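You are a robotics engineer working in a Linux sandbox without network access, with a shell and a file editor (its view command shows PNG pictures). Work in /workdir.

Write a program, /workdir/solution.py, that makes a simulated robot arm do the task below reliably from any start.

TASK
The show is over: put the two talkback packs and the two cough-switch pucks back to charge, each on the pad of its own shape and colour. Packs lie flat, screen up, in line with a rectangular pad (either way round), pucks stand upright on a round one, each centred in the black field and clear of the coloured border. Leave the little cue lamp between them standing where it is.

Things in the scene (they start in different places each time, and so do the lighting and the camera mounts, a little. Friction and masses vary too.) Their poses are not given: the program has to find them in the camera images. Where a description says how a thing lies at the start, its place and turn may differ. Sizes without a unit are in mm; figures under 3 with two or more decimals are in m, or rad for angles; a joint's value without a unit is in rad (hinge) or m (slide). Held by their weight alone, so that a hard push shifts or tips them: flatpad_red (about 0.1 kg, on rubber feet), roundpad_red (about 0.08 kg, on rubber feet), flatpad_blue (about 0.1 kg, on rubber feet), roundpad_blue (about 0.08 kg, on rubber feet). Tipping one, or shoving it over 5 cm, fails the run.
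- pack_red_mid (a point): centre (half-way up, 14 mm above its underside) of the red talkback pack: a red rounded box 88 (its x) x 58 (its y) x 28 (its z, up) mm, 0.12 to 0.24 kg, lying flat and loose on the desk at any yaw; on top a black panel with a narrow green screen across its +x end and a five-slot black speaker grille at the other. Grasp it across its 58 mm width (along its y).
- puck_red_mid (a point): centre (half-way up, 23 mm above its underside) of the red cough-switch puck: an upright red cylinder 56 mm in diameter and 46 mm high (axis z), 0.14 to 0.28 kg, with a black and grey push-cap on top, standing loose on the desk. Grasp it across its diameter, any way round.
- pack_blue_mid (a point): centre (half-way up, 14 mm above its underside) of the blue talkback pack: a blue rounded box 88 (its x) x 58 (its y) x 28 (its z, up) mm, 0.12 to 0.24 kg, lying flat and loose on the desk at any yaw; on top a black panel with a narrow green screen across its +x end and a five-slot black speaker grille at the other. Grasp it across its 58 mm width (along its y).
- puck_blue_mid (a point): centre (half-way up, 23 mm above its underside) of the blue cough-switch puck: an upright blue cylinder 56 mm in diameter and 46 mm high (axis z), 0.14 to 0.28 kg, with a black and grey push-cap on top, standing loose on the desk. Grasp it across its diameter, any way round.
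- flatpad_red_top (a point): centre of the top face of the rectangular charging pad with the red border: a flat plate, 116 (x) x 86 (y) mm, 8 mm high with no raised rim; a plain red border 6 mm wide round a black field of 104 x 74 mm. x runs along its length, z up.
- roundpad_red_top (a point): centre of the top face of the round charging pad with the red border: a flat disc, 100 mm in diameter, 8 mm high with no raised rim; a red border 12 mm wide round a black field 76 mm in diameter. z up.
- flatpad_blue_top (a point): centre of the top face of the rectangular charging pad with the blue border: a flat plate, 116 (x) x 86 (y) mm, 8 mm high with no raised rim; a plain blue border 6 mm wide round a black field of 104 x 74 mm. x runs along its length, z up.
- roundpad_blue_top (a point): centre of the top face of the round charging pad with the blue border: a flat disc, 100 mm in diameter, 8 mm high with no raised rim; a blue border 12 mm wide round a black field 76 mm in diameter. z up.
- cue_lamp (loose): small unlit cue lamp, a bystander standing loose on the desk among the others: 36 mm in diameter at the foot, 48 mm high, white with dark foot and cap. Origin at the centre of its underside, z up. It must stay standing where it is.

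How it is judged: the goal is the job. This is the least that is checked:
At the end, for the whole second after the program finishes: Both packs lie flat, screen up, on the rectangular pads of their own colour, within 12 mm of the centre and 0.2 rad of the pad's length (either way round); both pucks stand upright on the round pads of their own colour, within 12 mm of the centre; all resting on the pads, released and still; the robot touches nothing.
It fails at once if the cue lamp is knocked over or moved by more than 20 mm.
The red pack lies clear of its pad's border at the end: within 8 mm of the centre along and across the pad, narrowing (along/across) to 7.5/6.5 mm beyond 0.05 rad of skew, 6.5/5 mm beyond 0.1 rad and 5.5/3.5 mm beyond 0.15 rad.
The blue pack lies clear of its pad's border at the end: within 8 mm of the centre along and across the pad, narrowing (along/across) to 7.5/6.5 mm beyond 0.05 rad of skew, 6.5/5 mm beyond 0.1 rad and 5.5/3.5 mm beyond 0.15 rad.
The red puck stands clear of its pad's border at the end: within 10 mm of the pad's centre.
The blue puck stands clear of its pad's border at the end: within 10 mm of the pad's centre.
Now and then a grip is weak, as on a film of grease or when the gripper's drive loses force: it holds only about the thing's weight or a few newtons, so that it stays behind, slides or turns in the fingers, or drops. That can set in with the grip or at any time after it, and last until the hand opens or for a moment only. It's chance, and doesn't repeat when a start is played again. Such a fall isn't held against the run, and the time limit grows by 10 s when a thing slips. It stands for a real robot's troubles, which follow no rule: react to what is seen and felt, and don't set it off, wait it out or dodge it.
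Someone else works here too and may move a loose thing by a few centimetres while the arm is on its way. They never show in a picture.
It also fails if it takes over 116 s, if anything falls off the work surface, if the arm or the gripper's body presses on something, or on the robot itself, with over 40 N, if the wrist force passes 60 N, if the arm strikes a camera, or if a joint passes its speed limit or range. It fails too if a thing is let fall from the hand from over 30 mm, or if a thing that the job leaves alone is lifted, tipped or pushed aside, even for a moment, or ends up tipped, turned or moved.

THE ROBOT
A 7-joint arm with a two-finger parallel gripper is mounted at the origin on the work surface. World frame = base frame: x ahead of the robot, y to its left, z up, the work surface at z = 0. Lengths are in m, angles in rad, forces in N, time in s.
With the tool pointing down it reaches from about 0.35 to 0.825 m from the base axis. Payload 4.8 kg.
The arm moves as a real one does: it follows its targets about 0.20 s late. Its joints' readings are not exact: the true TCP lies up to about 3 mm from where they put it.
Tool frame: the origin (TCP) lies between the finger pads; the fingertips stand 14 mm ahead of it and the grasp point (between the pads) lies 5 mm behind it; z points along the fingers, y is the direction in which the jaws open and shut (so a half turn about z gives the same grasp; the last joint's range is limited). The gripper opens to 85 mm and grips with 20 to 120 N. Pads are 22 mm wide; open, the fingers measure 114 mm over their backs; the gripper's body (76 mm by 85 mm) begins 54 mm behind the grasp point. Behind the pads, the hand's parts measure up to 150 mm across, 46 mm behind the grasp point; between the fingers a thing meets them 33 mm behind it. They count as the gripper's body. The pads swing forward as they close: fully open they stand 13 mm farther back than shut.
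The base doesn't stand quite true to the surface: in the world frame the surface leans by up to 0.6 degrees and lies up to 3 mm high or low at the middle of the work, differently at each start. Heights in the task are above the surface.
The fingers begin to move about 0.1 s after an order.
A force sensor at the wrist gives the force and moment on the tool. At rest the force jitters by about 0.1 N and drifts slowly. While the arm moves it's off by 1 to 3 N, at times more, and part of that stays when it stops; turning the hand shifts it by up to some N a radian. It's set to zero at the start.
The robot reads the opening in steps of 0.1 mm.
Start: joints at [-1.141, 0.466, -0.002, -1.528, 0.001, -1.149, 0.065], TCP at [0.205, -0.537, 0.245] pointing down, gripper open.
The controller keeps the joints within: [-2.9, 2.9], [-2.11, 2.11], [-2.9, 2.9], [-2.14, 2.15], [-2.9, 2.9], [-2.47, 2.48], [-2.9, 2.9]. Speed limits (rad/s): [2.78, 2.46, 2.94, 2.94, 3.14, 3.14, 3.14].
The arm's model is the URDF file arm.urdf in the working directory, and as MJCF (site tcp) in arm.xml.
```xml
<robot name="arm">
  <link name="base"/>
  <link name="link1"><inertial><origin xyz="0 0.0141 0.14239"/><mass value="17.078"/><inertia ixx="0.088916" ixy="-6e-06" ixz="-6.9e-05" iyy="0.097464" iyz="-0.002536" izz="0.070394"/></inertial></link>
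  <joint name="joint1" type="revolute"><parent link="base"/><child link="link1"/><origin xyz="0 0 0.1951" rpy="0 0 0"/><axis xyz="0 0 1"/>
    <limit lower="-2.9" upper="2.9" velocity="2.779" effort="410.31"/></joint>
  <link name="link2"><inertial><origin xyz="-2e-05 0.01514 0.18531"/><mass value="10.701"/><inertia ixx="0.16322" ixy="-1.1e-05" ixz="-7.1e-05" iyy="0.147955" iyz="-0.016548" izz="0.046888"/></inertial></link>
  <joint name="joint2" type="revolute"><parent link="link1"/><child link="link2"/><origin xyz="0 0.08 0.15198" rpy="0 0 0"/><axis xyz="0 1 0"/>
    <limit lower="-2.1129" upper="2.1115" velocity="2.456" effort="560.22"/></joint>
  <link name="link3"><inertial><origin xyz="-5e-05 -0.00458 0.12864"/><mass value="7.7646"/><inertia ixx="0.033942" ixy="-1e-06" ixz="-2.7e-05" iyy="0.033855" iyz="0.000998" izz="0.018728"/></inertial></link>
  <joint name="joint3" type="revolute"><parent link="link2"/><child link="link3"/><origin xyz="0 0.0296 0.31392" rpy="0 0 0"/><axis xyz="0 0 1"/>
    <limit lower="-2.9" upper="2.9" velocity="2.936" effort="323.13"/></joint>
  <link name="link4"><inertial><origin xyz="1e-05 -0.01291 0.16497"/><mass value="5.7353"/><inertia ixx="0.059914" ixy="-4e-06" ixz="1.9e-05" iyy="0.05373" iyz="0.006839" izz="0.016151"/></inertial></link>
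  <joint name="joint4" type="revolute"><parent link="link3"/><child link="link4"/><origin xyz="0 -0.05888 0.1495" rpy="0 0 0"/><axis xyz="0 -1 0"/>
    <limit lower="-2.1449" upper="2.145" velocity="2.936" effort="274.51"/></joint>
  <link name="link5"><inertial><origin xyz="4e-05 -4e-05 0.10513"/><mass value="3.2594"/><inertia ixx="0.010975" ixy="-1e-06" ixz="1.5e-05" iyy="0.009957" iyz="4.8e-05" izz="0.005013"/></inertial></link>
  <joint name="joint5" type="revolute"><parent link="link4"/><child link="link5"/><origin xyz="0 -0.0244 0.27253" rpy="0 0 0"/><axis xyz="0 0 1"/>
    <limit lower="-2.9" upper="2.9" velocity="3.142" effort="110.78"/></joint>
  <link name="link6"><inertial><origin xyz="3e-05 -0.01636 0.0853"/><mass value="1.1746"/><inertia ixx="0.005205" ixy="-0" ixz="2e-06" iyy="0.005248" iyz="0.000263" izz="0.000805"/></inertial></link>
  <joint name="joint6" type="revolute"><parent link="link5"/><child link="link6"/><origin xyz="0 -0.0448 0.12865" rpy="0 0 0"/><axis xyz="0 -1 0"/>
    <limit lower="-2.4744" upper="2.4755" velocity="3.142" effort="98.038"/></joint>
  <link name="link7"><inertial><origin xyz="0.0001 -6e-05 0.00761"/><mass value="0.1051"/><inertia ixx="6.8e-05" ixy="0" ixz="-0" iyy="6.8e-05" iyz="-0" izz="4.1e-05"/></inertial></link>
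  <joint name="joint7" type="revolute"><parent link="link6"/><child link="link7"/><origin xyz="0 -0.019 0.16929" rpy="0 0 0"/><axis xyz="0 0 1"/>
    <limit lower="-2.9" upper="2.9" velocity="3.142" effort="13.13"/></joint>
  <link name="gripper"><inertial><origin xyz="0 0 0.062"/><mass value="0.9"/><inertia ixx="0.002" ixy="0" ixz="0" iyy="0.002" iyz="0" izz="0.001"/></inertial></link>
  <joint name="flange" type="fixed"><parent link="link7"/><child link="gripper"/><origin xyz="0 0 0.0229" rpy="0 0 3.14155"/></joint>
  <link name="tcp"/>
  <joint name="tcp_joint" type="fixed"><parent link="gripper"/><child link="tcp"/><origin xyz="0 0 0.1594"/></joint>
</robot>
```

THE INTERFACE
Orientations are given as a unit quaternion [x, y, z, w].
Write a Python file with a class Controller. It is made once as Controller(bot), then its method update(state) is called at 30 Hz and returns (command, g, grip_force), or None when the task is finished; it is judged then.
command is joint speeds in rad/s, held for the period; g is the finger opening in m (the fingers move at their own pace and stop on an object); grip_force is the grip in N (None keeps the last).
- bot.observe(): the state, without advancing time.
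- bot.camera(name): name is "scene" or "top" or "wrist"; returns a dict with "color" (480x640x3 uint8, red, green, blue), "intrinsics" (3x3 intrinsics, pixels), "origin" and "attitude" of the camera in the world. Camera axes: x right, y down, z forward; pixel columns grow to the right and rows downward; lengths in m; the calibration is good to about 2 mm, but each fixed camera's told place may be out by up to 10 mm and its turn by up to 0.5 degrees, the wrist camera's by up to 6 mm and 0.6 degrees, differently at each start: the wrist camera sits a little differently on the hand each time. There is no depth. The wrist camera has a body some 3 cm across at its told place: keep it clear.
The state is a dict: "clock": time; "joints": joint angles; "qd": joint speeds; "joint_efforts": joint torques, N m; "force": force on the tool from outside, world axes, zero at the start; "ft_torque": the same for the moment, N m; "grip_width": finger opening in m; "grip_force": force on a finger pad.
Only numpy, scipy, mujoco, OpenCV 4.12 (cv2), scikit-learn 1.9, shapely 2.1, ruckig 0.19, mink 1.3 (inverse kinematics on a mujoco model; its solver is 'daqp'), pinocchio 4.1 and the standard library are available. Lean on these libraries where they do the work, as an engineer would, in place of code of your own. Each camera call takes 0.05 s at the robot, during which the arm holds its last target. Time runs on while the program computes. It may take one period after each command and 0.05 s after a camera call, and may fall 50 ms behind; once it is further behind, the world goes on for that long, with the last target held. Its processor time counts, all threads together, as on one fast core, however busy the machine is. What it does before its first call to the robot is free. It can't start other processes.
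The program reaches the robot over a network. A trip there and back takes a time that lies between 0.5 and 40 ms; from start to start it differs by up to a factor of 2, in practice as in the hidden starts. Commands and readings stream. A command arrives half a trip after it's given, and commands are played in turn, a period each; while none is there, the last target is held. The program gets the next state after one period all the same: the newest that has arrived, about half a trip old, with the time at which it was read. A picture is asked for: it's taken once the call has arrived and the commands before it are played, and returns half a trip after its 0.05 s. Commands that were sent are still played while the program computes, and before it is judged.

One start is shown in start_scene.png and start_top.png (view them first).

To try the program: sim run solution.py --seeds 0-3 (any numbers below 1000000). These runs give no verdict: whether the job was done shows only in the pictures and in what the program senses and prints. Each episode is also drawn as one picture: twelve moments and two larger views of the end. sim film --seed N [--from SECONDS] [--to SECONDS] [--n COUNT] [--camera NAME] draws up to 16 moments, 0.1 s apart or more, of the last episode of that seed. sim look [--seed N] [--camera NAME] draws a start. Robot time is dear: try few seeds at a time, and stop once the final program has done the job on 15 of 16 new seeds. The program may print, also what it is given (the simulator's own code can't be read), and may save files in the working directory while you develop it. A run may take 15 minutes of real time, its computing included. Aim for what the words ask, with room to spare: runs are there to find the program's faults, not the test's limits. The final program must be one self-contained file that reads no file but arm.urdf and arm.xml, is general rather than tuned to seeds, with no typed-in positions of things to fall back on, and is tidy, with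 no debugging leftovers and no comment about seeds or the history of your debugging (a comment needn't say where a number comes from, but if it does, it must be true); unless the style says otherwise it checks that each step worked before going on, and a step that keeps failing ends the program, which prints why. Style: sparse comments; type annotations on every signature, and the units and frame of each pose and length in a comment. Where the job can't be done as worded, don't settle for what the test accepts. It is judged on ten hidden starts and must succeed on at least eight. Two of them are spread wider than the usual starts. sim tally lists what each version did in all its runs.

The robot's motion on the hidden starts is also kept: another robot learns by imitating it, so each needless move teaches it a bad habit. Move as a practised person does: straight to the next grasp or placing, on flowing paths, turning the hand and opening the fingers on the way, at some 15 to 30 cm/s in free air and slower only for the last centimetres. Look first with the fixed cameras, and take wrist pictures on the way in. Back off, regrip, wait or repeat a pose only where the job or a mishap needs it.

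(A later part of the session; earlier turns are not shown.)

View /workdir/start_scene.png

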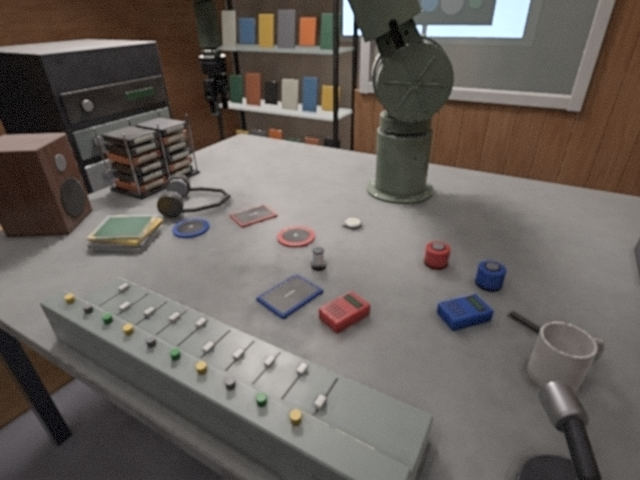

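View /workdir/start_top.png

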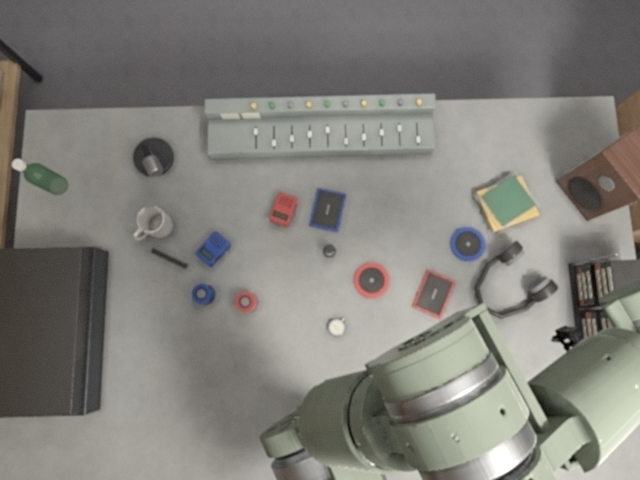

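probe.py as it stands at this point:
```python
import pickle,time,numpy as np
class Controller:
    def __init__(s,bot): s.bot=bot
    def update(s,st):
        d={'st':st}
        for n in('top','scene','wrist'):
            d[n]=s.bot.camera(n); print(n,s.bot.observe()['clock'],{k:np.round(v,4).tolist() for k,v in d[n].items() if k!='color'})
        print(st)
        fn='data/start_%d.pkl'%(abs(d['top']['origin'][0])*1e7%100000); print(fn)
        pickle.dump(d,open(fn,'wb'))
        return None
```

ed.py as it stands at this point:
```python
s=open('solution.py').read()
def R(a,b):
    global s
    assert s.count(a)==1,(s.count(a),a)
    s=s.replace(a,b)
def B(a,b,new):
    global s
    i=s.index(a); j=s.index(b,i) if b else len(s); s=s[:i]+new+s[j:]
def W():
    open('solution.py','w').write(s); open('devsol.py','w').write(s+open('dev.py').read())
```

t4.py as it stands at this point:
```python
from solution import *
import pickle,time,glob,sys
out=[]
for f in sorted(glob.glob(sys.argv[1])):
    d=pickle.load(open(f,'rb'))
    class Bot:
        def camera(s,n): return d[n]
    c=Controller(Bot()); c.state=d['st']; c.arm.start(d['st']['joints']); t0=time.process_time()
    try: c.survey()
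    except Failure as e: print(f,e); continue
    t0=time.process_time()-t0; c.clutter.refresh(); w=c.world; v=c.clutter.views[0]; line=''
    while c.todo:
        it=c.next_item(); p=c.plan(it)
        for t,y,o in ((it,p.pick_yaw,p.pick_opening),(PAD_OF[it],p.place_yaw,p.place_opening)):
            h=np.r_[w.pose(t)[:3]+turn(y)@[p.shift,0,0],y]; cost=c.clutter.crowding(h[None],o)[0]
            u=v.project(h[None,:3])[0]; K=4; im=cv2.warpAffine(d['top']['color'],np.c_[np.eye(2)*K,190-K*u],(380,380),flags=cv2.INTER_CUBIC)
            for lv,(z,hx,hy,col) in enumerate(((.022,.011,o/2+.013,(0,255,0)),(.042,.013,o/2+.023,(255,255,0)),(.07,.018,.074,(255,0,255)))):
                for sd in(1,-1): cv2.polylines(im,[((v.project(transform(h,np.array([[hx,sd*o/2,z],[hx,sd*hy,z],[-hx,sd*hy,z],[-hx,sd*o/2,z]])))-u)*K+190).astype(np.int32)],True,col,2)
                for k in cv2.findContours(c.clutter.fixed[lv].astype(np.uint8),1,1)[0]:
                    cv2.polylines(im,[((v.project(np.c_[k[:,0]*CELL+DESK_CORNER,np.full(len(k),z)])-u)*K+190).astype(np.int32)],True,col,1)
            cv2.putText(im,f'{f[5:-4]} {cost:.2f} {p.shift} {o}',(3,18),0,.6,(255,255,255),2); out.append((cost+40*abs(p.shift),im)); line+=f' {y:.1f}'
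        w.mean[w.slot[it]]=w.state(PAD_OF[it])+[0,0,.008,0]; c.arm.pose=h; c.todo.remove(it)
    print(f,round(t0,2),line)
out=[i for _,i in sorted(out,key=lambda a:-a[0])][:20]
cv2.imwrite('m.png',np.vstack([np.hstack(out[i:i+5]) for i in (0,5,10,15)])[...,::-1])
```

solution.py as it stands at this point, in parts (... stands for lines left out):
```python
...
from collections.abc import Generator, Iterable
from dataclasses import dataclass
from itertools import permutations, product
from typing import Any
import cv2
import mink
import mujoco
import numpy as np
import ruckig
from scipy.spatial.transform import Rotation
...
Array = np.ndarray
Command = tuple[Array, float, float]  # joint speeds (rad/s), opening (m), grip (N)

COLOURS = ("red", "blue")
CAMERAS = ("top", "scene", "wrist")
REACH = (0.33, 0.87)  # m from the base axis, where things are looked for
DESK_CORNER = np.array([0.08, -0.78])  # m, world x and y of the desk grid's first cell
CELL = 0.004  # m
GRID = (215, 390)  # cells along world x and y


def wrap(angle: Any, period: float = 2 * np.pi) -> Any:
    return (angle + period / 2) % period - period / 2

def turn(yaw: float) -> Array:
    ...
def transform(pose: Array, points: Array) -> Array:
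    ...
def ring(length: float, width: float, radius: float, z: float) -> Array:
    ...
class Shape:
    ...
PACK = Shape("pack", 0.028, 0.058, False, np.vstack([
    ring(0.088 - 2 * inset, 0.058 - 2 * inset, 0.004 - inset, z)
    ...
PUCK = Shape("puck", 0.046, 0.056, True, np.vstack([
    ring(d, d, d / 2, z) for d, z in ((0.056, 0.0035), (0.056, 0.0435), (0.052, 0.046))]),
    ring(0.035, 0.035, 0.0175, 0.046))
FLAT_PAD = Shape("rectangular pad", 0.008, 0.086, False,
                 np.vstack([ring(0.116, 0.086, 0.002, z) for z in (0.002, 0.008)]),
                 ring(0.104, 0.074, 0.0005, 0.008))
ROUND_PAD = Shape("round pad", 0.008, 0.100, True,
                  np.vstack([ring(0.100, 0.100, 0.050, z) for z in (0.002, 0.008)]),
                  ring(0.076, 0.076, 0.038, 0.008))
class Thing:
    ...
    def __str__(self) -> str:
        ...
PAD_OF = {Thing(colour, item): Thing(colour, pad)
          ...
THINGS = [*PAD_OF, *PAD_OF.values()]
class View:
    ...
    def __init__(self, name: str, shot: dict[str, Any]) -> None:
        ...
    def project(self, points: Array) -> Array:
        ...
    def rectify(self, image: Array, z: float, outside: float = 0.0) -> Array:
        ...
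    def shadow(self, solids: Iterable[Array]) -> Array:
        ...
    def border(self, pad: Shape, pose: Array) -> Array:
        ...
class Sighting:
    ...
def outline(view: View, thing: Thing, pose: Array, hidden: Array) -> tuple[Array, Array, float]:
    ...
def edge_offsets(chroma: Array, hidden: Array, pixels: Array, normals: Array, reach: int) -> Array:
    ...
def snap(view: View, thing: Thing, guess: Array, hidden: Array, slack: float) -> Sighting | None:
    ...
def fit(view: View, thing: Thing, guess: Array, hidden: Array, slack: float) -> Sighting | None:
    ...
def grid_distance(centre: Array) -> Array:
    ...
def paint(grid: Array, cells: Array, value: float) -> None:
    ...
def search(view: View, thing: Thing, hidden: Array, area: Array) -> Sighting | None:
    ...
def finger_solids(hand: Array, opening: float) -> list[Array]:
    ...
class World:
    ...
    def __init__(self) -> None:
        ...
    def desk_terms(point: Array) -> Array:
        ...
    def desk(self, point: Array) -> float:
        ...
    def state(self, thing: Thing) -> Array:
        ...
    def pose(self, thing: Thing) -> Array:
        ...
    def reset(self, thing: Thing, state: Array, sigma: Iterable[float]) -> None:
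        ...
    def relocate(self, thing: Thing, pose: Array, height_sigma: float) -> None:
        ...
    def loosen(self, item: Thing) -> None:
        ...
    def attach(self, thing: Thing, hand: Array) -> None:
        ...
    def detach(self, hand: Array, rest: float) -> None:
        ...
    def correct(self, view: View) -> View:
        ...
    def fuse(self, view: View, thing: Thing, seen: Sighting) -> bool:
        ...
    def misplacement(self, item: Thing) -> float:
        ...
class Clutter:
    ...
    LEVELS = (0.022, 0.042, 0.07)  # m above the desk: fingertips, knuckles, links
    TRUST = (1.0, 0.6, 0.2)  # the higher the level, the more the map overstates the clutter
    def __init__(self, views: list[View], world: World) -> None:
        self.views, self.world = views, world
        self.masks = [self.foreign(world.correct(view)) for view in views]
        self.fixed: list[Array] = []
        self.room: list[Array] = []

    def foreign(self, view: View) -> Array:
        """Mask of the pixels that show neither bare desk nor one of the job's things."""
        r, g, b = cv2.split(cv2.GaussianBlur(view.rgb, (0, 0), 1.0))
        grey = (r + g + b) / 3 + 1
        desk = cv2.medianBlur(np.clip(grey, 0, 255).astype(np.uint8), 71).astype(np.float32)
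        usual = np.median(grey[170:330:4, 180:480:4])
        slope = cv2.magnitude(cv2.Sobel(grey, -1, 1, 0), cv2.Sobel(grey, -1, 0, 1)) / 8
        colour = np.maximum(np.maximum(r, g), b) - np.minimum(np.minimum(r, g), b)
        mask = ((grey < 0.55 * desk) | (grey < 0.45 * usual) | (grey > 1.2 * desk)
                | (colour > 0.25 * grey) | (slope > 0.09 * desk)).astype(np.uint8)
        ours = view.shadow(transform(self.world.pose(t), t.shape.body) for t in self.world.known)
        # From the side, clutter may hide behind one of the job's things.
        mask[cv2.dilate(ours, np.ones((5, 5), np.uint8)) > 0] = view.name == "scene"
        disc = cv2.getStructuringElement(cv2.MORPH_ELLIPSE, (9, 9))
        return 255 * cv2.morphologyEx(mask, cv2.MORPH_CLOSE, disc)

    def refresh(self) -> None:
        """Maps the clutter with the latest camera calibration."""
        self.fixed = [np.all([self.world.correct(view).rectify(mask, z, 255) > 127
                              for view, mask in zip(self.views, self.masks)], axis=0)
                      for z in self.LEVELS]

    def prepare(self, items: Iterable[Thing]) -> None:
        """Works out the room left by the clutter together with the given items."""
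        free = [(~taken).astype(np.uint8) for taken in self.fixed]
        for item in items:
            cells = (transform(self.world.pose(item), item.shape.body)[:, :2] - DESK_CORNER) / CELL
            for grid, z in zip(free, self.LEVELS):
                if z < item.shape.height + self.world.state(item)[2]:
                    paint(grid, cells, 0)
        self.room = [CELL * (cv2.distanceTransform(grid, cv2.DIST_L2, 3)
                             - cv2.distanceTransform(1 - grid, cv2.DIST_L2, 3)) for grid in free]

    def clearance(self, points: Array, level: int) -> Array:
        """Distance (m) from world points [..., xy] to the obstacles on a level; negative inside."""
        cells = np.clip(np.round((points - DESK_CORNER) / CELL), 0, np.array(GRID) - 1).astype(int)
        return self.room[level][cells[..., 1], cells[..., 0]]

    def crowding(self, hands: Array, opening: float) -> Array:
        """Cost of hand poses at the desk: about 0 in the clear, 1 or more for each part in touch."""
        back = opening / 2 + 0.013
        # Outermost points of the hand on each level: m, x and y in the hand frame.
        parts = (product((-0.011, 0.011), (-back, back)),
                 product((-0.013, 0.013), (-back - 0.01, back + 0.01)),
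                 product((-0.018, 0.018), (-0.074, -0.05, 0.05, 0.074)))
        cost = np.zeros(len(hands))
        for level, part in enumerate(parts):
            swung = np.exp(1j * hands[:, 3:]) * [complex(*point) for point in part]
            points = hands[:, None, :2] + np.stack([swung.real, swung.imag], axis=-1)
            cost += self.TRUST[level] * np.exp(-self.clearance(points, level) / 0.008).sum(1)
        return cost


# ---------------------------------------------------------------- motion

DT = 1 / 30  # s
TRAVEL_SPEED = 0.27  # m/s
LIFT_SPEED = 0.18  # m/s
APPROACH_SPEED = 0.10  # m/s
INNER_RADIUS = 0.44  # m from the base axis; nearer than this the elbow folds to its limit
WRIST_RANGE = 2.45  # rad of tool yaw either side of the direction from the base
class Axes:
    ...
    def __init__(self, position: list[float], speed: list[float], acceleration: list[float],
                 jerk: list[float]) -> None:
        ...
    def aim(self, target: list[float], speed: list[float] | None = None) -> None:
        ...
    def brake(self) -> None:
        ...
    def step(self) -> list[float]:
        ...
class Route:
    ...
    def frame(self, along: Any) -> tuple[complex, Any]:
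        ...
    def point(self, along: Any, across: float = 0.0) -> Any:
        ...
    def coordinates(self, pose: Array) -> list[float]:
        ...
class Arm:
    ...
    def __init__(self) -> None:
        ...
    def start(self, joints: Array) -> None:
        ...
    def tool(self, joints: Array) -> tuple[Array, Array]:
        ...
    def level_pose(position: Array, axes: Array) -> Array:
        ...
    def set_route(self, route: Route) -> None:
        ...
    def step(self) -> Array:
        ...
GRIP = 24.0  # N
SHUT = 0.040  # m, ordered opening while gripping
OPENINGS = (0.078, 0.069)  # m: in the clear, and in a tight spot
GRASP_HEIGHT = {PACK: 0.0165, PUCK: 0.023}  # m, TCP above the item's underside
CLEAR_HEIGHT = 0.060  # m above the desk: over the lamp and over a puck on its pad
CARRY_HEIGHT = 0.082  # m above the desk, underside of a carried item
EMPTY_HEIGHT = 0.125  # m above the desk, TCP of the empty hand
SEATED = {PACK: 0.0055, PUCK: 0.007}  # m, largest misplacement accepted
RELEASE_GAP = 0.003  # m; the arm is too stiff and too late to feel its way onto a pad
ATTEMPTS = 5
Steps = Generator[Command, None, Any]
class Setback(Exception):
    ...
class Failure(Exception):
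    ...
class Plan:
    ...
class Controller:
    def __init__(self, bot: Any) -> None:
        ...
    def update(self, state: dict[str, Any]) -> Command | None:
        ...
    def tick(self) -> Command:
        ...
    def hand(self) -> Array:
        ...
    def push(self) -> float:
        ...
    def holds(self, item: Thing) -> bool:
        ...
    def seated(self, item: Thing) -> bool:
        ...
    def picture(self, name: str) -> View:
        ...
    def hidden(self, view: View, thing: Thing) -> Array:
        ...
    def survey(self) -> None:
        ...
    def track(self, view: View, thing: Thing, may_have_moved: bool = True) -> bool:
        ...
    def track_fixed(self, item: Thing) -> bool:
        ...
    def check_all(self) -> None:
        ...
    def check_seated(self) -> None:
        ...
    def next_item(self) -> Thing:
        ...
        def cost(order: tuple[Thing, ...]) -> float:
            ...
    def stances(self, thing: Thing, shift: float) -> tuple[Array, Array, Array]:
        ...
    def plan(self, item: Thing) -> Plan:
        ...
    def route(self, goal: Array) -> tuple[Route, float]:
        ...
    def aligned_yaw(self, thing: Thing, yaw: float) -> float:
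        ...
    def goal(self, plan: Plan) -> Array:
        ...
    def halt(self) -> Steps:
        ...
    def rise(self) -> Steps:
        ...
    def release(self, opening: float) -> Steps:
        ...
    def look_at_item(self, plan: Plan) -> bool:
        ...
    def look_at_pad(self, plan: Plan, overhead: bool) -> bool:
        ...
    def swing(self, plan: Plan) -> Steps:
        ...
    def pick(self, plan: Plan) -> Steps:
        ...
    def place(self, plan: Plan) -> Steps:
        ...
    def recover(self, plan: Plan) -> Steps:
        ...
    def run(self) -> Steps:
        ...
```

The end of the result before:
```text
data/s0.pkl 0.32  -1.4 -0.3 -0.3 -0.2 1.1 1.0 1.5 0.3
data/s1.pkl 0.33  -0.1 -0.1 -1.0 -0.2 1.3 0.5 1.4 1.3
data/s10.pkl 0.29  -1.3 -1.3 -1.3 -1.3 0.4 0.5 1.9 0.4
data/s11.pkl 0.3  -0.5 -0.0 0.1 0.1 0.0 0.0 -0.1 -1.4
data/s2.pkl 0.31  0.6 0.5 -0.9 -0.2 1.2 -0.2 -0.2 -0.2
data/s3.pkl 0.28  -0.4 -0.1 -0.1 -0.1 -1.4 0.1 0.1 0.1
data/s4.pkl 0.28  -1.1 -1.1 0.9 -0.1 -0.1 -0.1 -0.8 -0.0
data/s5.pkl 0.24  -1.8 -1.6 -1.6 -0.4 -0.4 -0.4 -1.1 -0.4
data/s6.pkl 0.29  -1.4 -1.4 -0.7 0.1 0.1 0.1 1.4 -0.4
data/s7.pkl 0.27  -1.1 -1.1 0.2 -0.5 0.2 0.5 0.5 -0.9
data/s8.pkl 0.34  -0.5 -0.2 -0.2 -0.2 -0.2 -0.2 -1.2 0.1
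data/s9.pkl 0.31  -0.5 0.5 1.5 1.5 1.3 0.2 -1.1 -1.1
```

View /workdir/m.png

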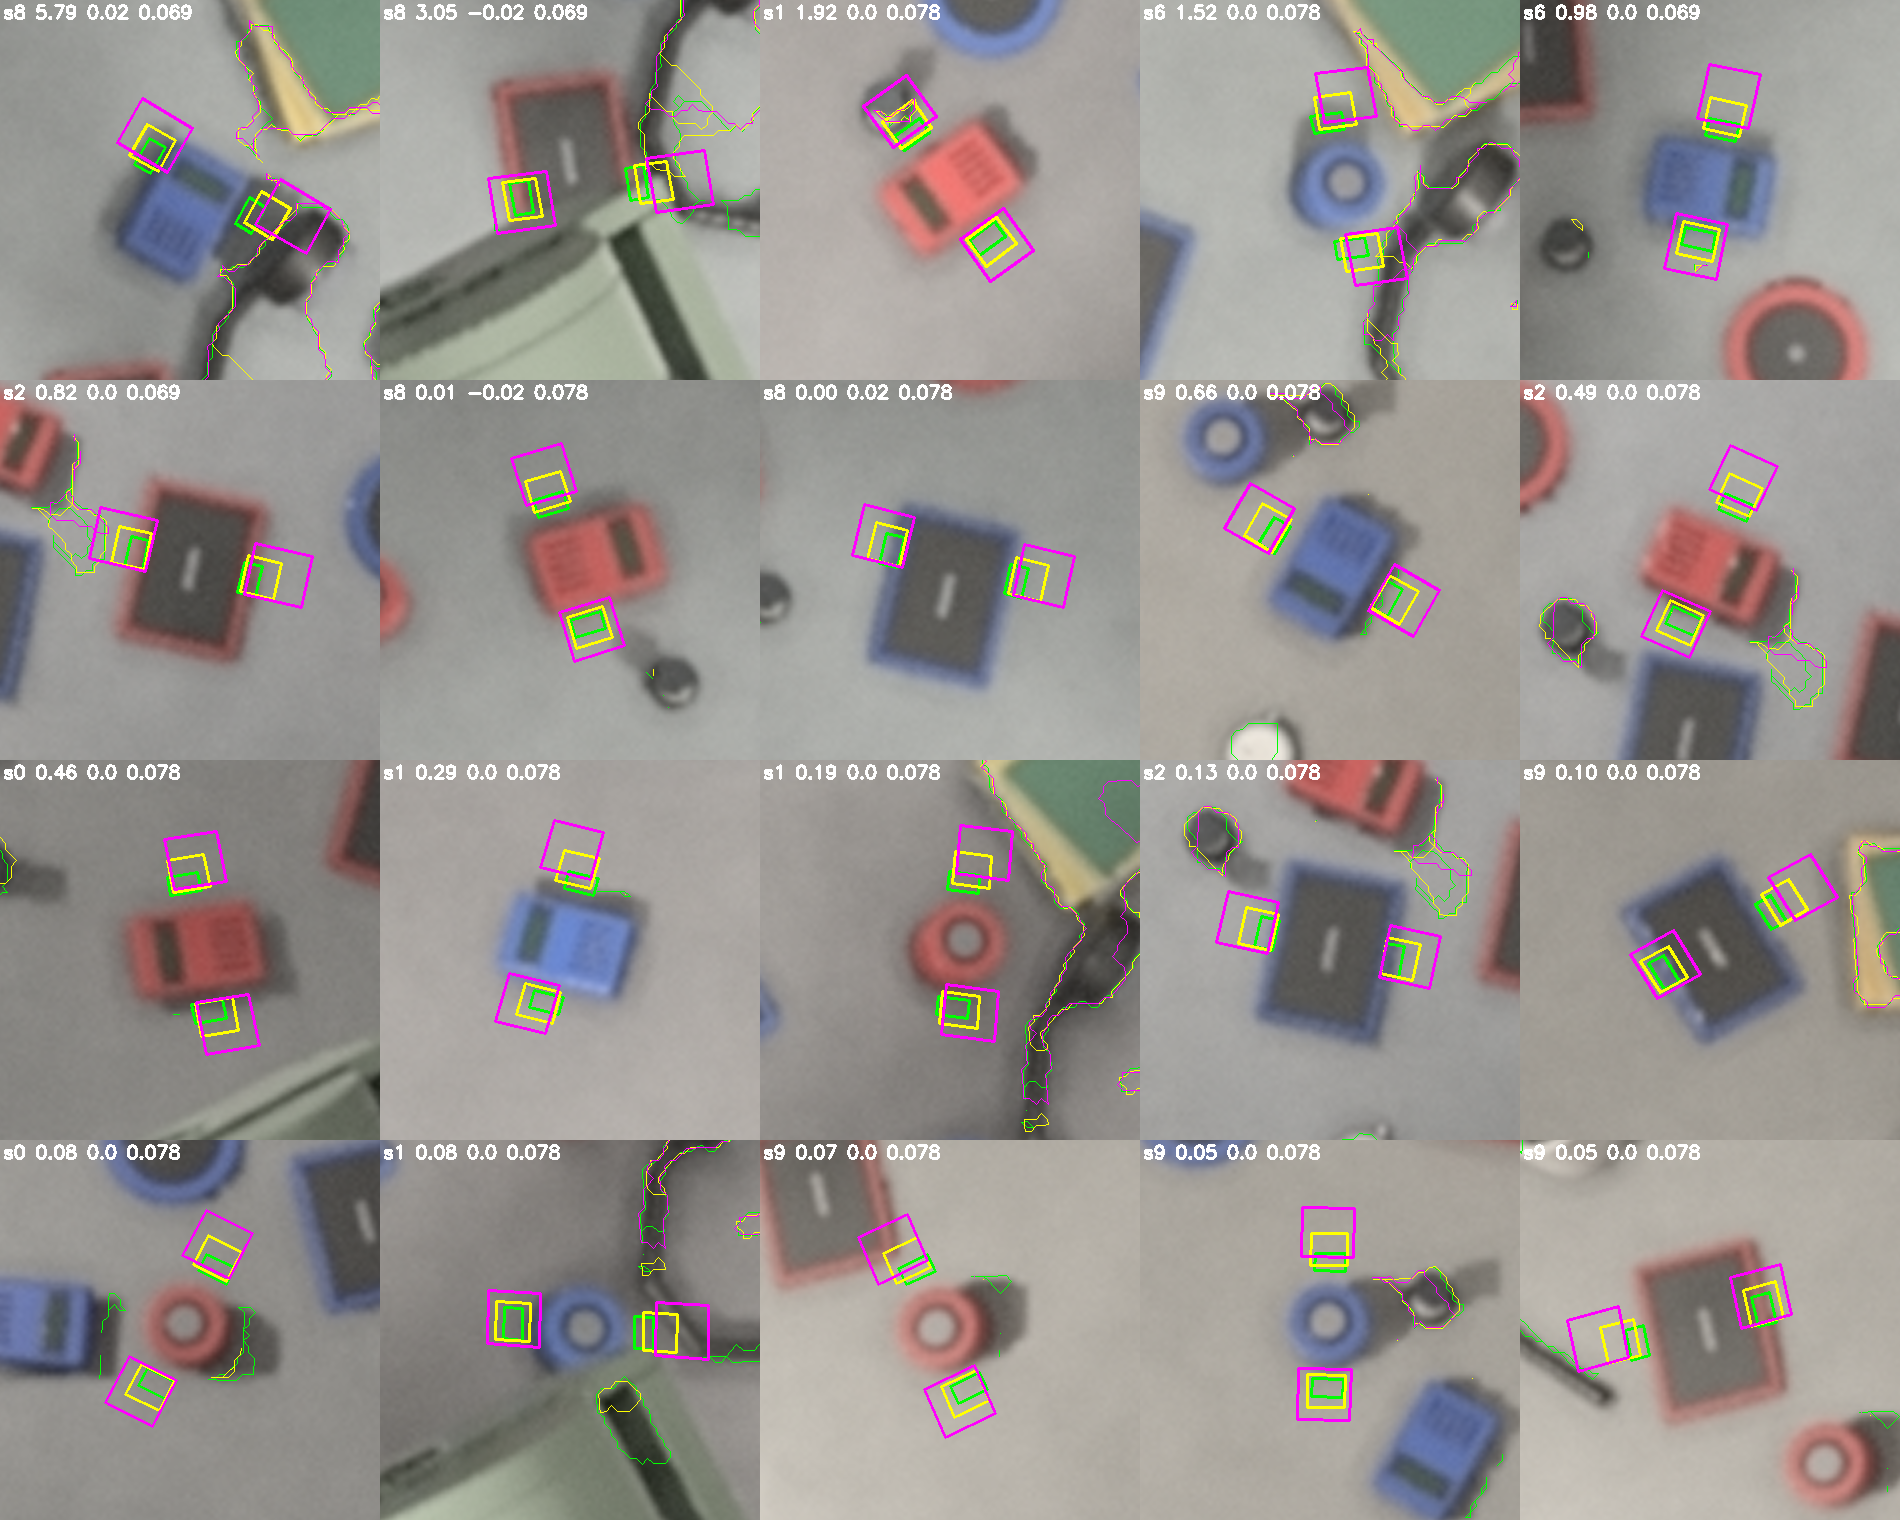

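```bash
cd /workdir; sim run probe.py --seeds 20-37 >/dev/null; i=12; for f in data/start_*; do mv $f data/s$i.pkl; i=$((i+1)); done; python - <<'E'
from ed import *
B("        self.masks = [","    def prepare",'''        self.masks = [self.foreign(world.correct(view)) for view in views]
        self.lamp_pixel = self.find_lamp()
        self.fixed: list[Array] = []
        self.room: list[Array] = []

    def foreign(self, view: View) -> Array:
        """Per pixel: 0 for bare desk, 1 for coloured stationery, 2 for what may stand taller."""
        r, g, b = cv2.split(cv2.GaussianBlur(view.rgb, (0, 0), 1.0))
        grey = (r + g + b) / 3 + 1
        disc = cv2.getStructuringElement(cv2.MORPH_ELLIPSE, (7, 7))
        filled = cv2.morphologyEx(cv2.convertScaleAbs(grey), cv2.MORPH_CLOSE, np.ones((21, 21)))
        desk = cv2.medianBlur(filled, 71).astype(np.float32)
        slope = cv2.magnitude(cv2.Sobel(grey, -1, 1, 0), cv2.Sobel(grey, -1, 0, 1)) / 8
        dark = grey < np.maximum(0.6 * desk, 0.45 * np.median(grey[170:330:4, 180:480:4]))
        coloured = (np.maximum(r, g) - b > 0.25 * grey) | (g - r > 0.25 * grey)
        odd = dark | coloured | (grey > 1.2 * desk) | (slope > 0.08 * desk)
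        tall = odd & (cv2.dilate(coloured.astype(np.uint8), disc) == 0)
        mask = cv2.morphologyEx(odd.astype(np.uint8) + tall, cv2.MORPH_CLOSE, disc)
        ours = view.shadow(transform(self.world.pose(t), t.shape.body) for t in THINGS)
        ours = cv2.dilate(ours, np.ones((5, 5)))
        if view.name == "scene":
            return np.maximum(mask, 2 * ours)  # clutter may hide behind the job's things
        # From above, a patch that keeps close to one of the job's things is its shadow.
        mask[ours > 0] = 0
        _, patches = cv2.connectedComponents(mask)
        distant = cv2.distanceTransform(1 - ours, cv2.DIST_L2, 3) > 18
        return mask * np.isin(patches, np.unique(patches[distant & (mask > 0)]))

    def find_lamp(self) -> Array:
        """Pixel of the lamp's cap in the top view: the roundest small dark spot among the things."""
        top, scene = self.views
        among = np.zeros(GRID[::-1], np.uint8)
        paint(among, np.array([self.world.pose(t)[:2] - DESK_CORNER for t in THINGS]) / CELL, 1)
        among = cv2.dilate(among, np.ones((51, 51))) > 0
        for thing in THINGS:
            among &= grid_distance(self.world.pose(thing)) > thing.shape.width / 2 + 0.022
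        angles = np.arange(12) * np.pi / 6

        def contrast(view: View, z: float, directions: Array) -> Array:
            grey = np.log(view.rectify(view.rgb[..., 1], z) + 10)
            around = cv2.GaussianBlur(grey, (0, 0), 0.8)
            shifts = np.round(0.025 / CELL * np.c_[np.sin(directions), np.cos(directions)])
            rim = np.array([np.roll(around, shift, (0, 1)) for shift in shifts.astype(int)])
            return (rim.min(0) + rim.mean(0)) / 2 - cv2.GaussianBlur(grey, (0, 0), 2.0)

        sideways = np.arctan2(scene.axes[1, 0], scene.axes[0, 0]) + np.array([0, np.pi])
        foot = cv2.dilate(contrast(scene, 0.004, sideways), np.ones((7, 7)))
        score = (contrast(top, LAMP_HEIGHT, angles) + 0.5 * np.minimum(foot, 0.4)) * among
        cell = np.array(cv2.minMaxLoc(score)[3])
        return top.project(np.r_[DESK_CORNER + CELL * cell, LAMP_HEIGHT][None])[0]

    def refresh(self) -> None:
        """Maps the clutter with the latest camera calibration."""
        top, scene = (self.world.correct(view) for view in self.views)
        ray = top.axes @ np.linalg.solve(top.intrinsics, np.append(self.lamp_pixel, 1))
        lamp = grid_distance(top.origin + ray * (LAMP_HEIGHT - top.origin[2]) / ray[2])
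        self.fixed = []
        for z, kind in zip(self.LEVELS, (1, 2, 2)):
            taken = np.minimum(top.rectify(self.masks[0], z, 2), scene.rectify(self.masks[1], z, 2))
            self.fixed.append(np.where(lamp < 0.06, (lamp < 0.018) & (z < LAMP_HEIGHT), taken >= kind))

''')
R("CELL = 0.004","LAMP_HEIGHT = 0.048  # m\nCELL = 0.004")
W()
t=open('t4.py').read()
t=t.replace("; line=''","; line=''; lamps.append(cv2.circle(cv2.warpAffine(d['top']['color'],np.c_[np.eye(2)*4,95-4*c.clutter.lamp_pixel],(190,190),flags=2),(95,95),26,(0,255,0),1))").replace("out=[]","out=[];lamps=[]").replace("for i in (0,5,10,15)])","for i in (0,5,10,15)]+[np.hstack(lamps[i:i+10]) for i in range(0,len(lamps)-9,10)])")
open('t4.py','w').write(t)
E
OMP_NUM_THREADS=1 python t4.py 'data/s[0-9]*.pkl'
```

View /workdir/m.png

```text
data/s0.pkl 0.41  -1.4 -0.3 -0.3 -0.2 0.9 0.9 1.5 0.3
data/s1.pkl 0.3  -0.1 -0.1 -1.0 -0.2 1.3 0.5 0.5 0.5
data/s10.pkl 0.42  -1.3 -1.3 -1.3 -1.3 0.4 0.5 1.9 0.4
data/s11.pkl 0.45  -0.5 -0.0 0.1 0.1 0.0 0.0 -0.1 -1.4
data/s12.pkl 0.65  -1.1 -1.1 -0.4 -0.3 -0.3 0.4 -0.3 0.5
data/s13.pkl 0.38  -1.1 -1.1 -1.1 -1.1 0.0 -0.3 -1.0 -0.1
data/s14.pkl 0.33  -0.9 -0.5 0.1 0.1 0.2 0.2 0.2 0.2
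data/s15.pkl 0.33  -0.3 -0.2 -0.5 -0.5 -0.5 -0.5 -0.3 -0.3
data/s16.pkl 0.38  -1.8 0.5 0.5 0.6 0.2 0.2 -0.8 -0.2
data/s17.pkl 0.3  -0.8 -0.2 0.9 -0.0 0.0 0.0 -0.0 -0.0
data/s18.pkl 0.31  -0.0 -0.1 -0.1 -0.0 0.0 0.0 1.2 -0.2
data/s19.pkl 0.36  -1.2 -0.4 0.0 -0.0 -0.5 -0.5 -0.5 -0.4
data/s2.pkl 0.35  0.6 0.5 -0.9 -0.2 1.2 -0.2 -0.2 -0.2
data/s20.pkl 0.3  0.0 0.4 -0.7 0.4 0.4 0.4 0.4 0.4
data/s21.pkl neither fixed camera shows the red rectangular pad
data/s22.pkl 0.3  -1.7 -1.6 -1.2 -1.3 -0.0 0.0 0.3 0.4
data/s23.pkl 0.3  -1.2 -1.2 -0.3 -0.3 1.0 -0.2 0.2 0.5
data/s24.pkl 0.32  -1.2 -1.1 -0.9 -0.6 -1.4 0.3 -1.0 0.2
data/s25.pkl 0.38  -1.2 -1.2 0.6 0.3 0.5 -0.0 -0.0 -0.0
data/s26.pkl 0.39  -2.0 -1.9 -0.3 -0.4 -1.5 -0.2 -0.2 -0.2
data/s27.pkl 0.4  -1.4 -0.3 -0.3 -0.3 -0.3 -0.4 0.6 -0.0
data/s28.pkl 0.35  -1.8 -1.8 -0.1 0.3 -1.3 0.1 0.1 0.1
data/s29.pkl 0.32  -1.1 0.1 0.1 0.1 -0.2 0.4 0.3 0.0
data/s3.pkl 0.33  -0.4 -0.1 -0.1 -0.1 -1.4 0.1 0.1 0.1
data/s4.pkl 0.39  -1.1 -1.1 0.9 -0.1 -0.1 -0.1 -0.8 -0.0
data/s5.pkl 0.41  -1.4 -1.4 -1.6 -0.4 -0.4 -0.4 -1.1 -0.4
data/s6.pkl 0.39  -1.8 -1.8 -0.7 0.1 -0.4 -0.5 -1.8 -0.4
data/s7.pkl 0.37  -1.1 -1.1 0.2 -0.5 0.2 0.5 0.5 -1.0
data/s8.pkl 0.57  -0.5 -0.2 -0.2 -0.2 -0.2 -0.2 -1.2 0.1
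data/s9.pkl 0.44  -0.5 0.5 1.1 1.1 1.3 0.2 0.2 -0.3
```

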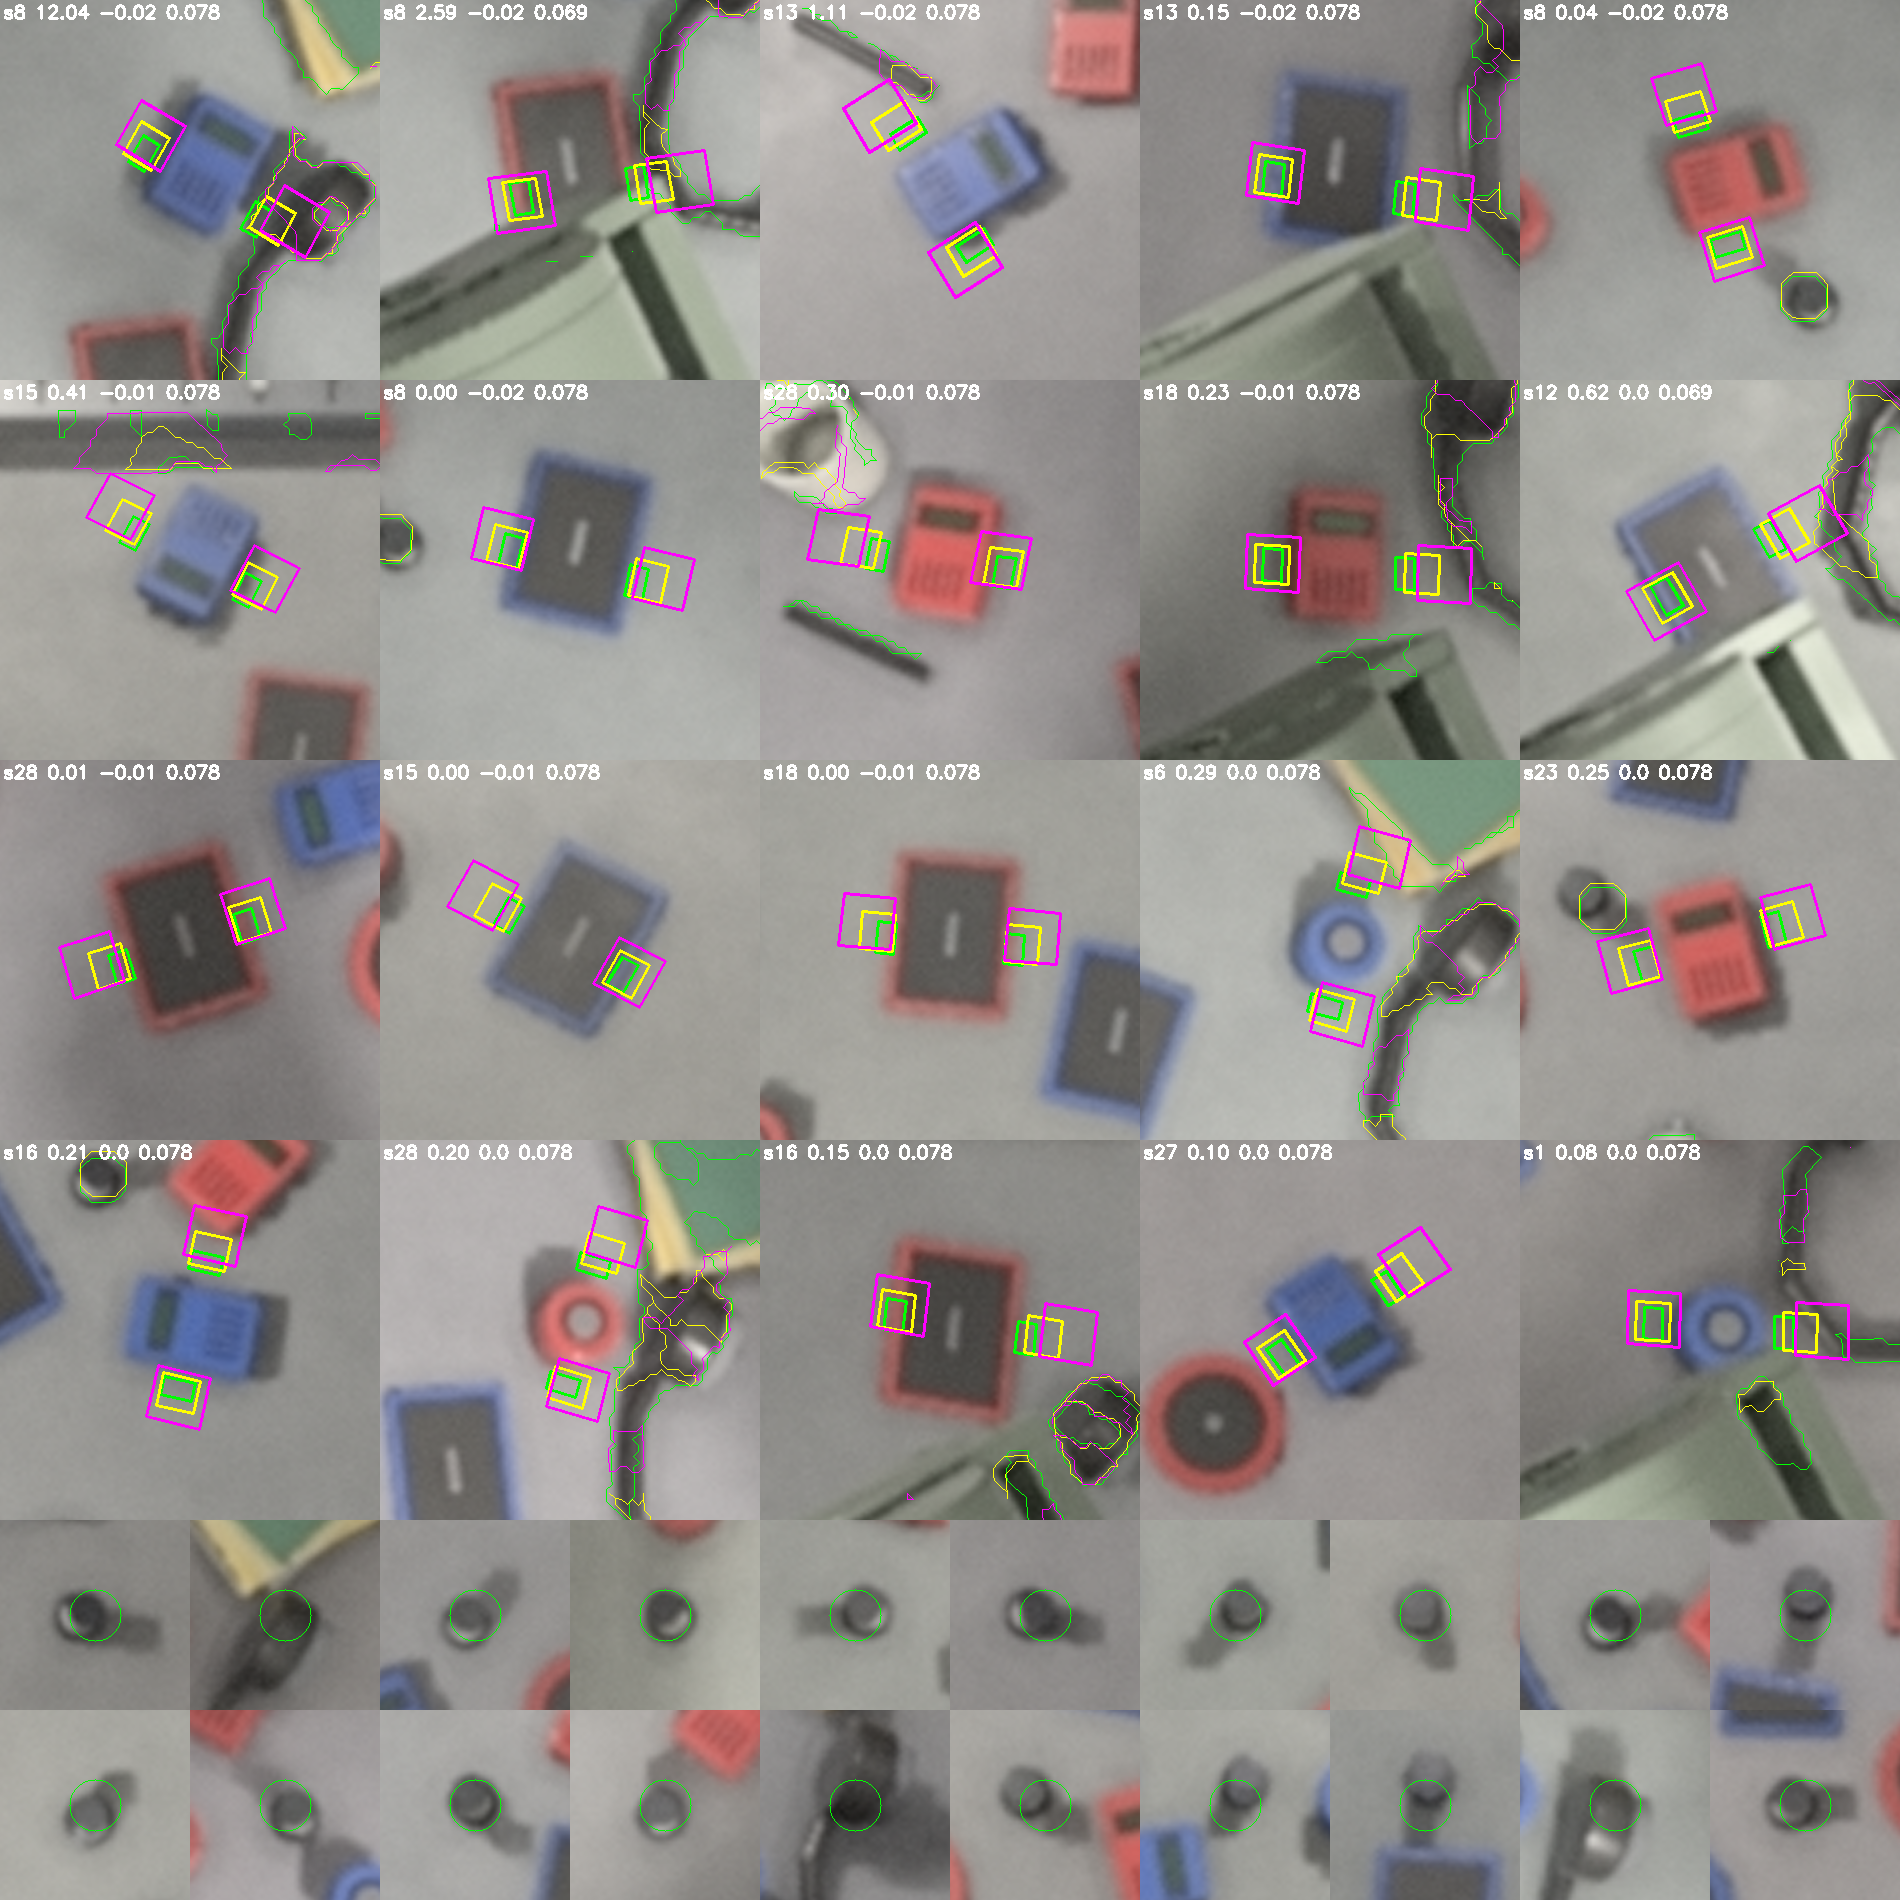

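```bash
cd /workdir; python - <<'E'
from solution import *
import pickle
d=pickle.load(open('data/s21.pkl','rb')); V=[View(n,d[n]) for n in CAMERAS]
cv2.imwrite('m.png',np.vstack([np.hstack([d[n]['color'][...,::-1] for n in CAMERAS]),np.hstack([cv2.cvtColor(np.clip(v.chroma['red']*6,0,255).astype('u1'),8) for v in V])]))
for i in range(30):
    d=pickle.load(open(f'data/s{i}.pkl','rb'))
    class Bot:
        def camera(s,n): return d[n]
    c=Controller(Bot()); c.state=d['st']
    try: c.survey()
    except Failure: continue
    top=c.clutter.views[0]; ray=top.axes@np.linalg.solve(top.intrinsics,np.append(c.clutter.lamp_pixel,1)); p=top.origin+ray*(.048-top.origin[2])/ray[2]
    P=np.array([c.world.pose(t)[:2] for t in THINGS]); r=np.hypot(*P.T); print(i,int(abs(d['top']['origin'][0])*1e7%100000),p[:2].round(2),np.hypot(*(p[:2]-P.mean(0))).round(2),np.hypot(*(P-p[:2]).T).min().round(3),r.min().round(2),r.max().round(2))
E
```

View /workdir/m.png

```text
0 914 [ 0.45 -0.14] 0.16 0.122 0.47 0.67
1 85462 [ 0.52 -0.48] 0.42 0.099 0.45 0.72
2 17263 [0.5 0.1] 0.1 0.109 0.43 0.72
3 1940 [0.43 0.11] 0.16 0.138 0.42 0.7
4 44116 [ 0.56 -0.02] 0.02 0.116 0.44 0.71
5 97872 [ 0.52 -0.04] 0.03 0.102 0.45 0.72
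6 72345 [0.5  0.06] 0.07 0.087 0.44 0.66
7 71376 [0.51 0.04] 0.05 0.111 0.42 0.63
8 60855 [ 0.48 -0.03] 0.03 0.1 0.47 0.71
9 14853 [ 0.55 -0.02] 0.05 0.079 0.44 0.72
10 58354 [ 0.56 -0.02] 0.04 0.104 0.47 0.71
11 91584 [0.5  0.14] 0.15 0.094 0.46 0.69
12 11313 [0.48 0.04] 0.01 0.121 0.46 0.66
13 14494 [ 0.4  -0.11] 0.16 0.176 0.42 0.7
14 18563 [0.51 0.04] 0.04 0.125 0.42 0.71
15 31284 [0.51 0.02] 0.06 0.123 0.54 0.71
16 32330 [ 0.58 -0.01] 0.06 0.097 0.44 0.73
17 35804 [0.54 0.06] 0.05 0.099 0.44 0.68
18 4030 [0.41 0.02] 0.13 0.126 0.46 0.69
19 40981 [ 0.52 -0.02] 0.03 0.09 0.46 0.68
20 46518 [0.43 0.08] 0.15 0.088 0.49 0.69
22 67278 [ 0.47 -0.48] 0.48 0.102 0.48 0.67
23 68361 [0.49 0.05] 0.01 0.078 0.46 0.69
24 70351 [ 0.53 -0.  ] 0.02 0.078 0.44 0.68
25 75853 [0.55 0.05] 0.09 0.083 0.43 0.71
26 83193 [ 0.44 -0.5 ] 0.44 0.076 0.44 0.7
27 94347 [ 0.52 -0.06] 0.06 0.108 0.45 0.71
28 97892 [ 0.56 -0.03] 0.08 0.101 0.43 0.69
29 98647 [ 0.56 -0.24] 0.25 0.062 0.47 0.68
```

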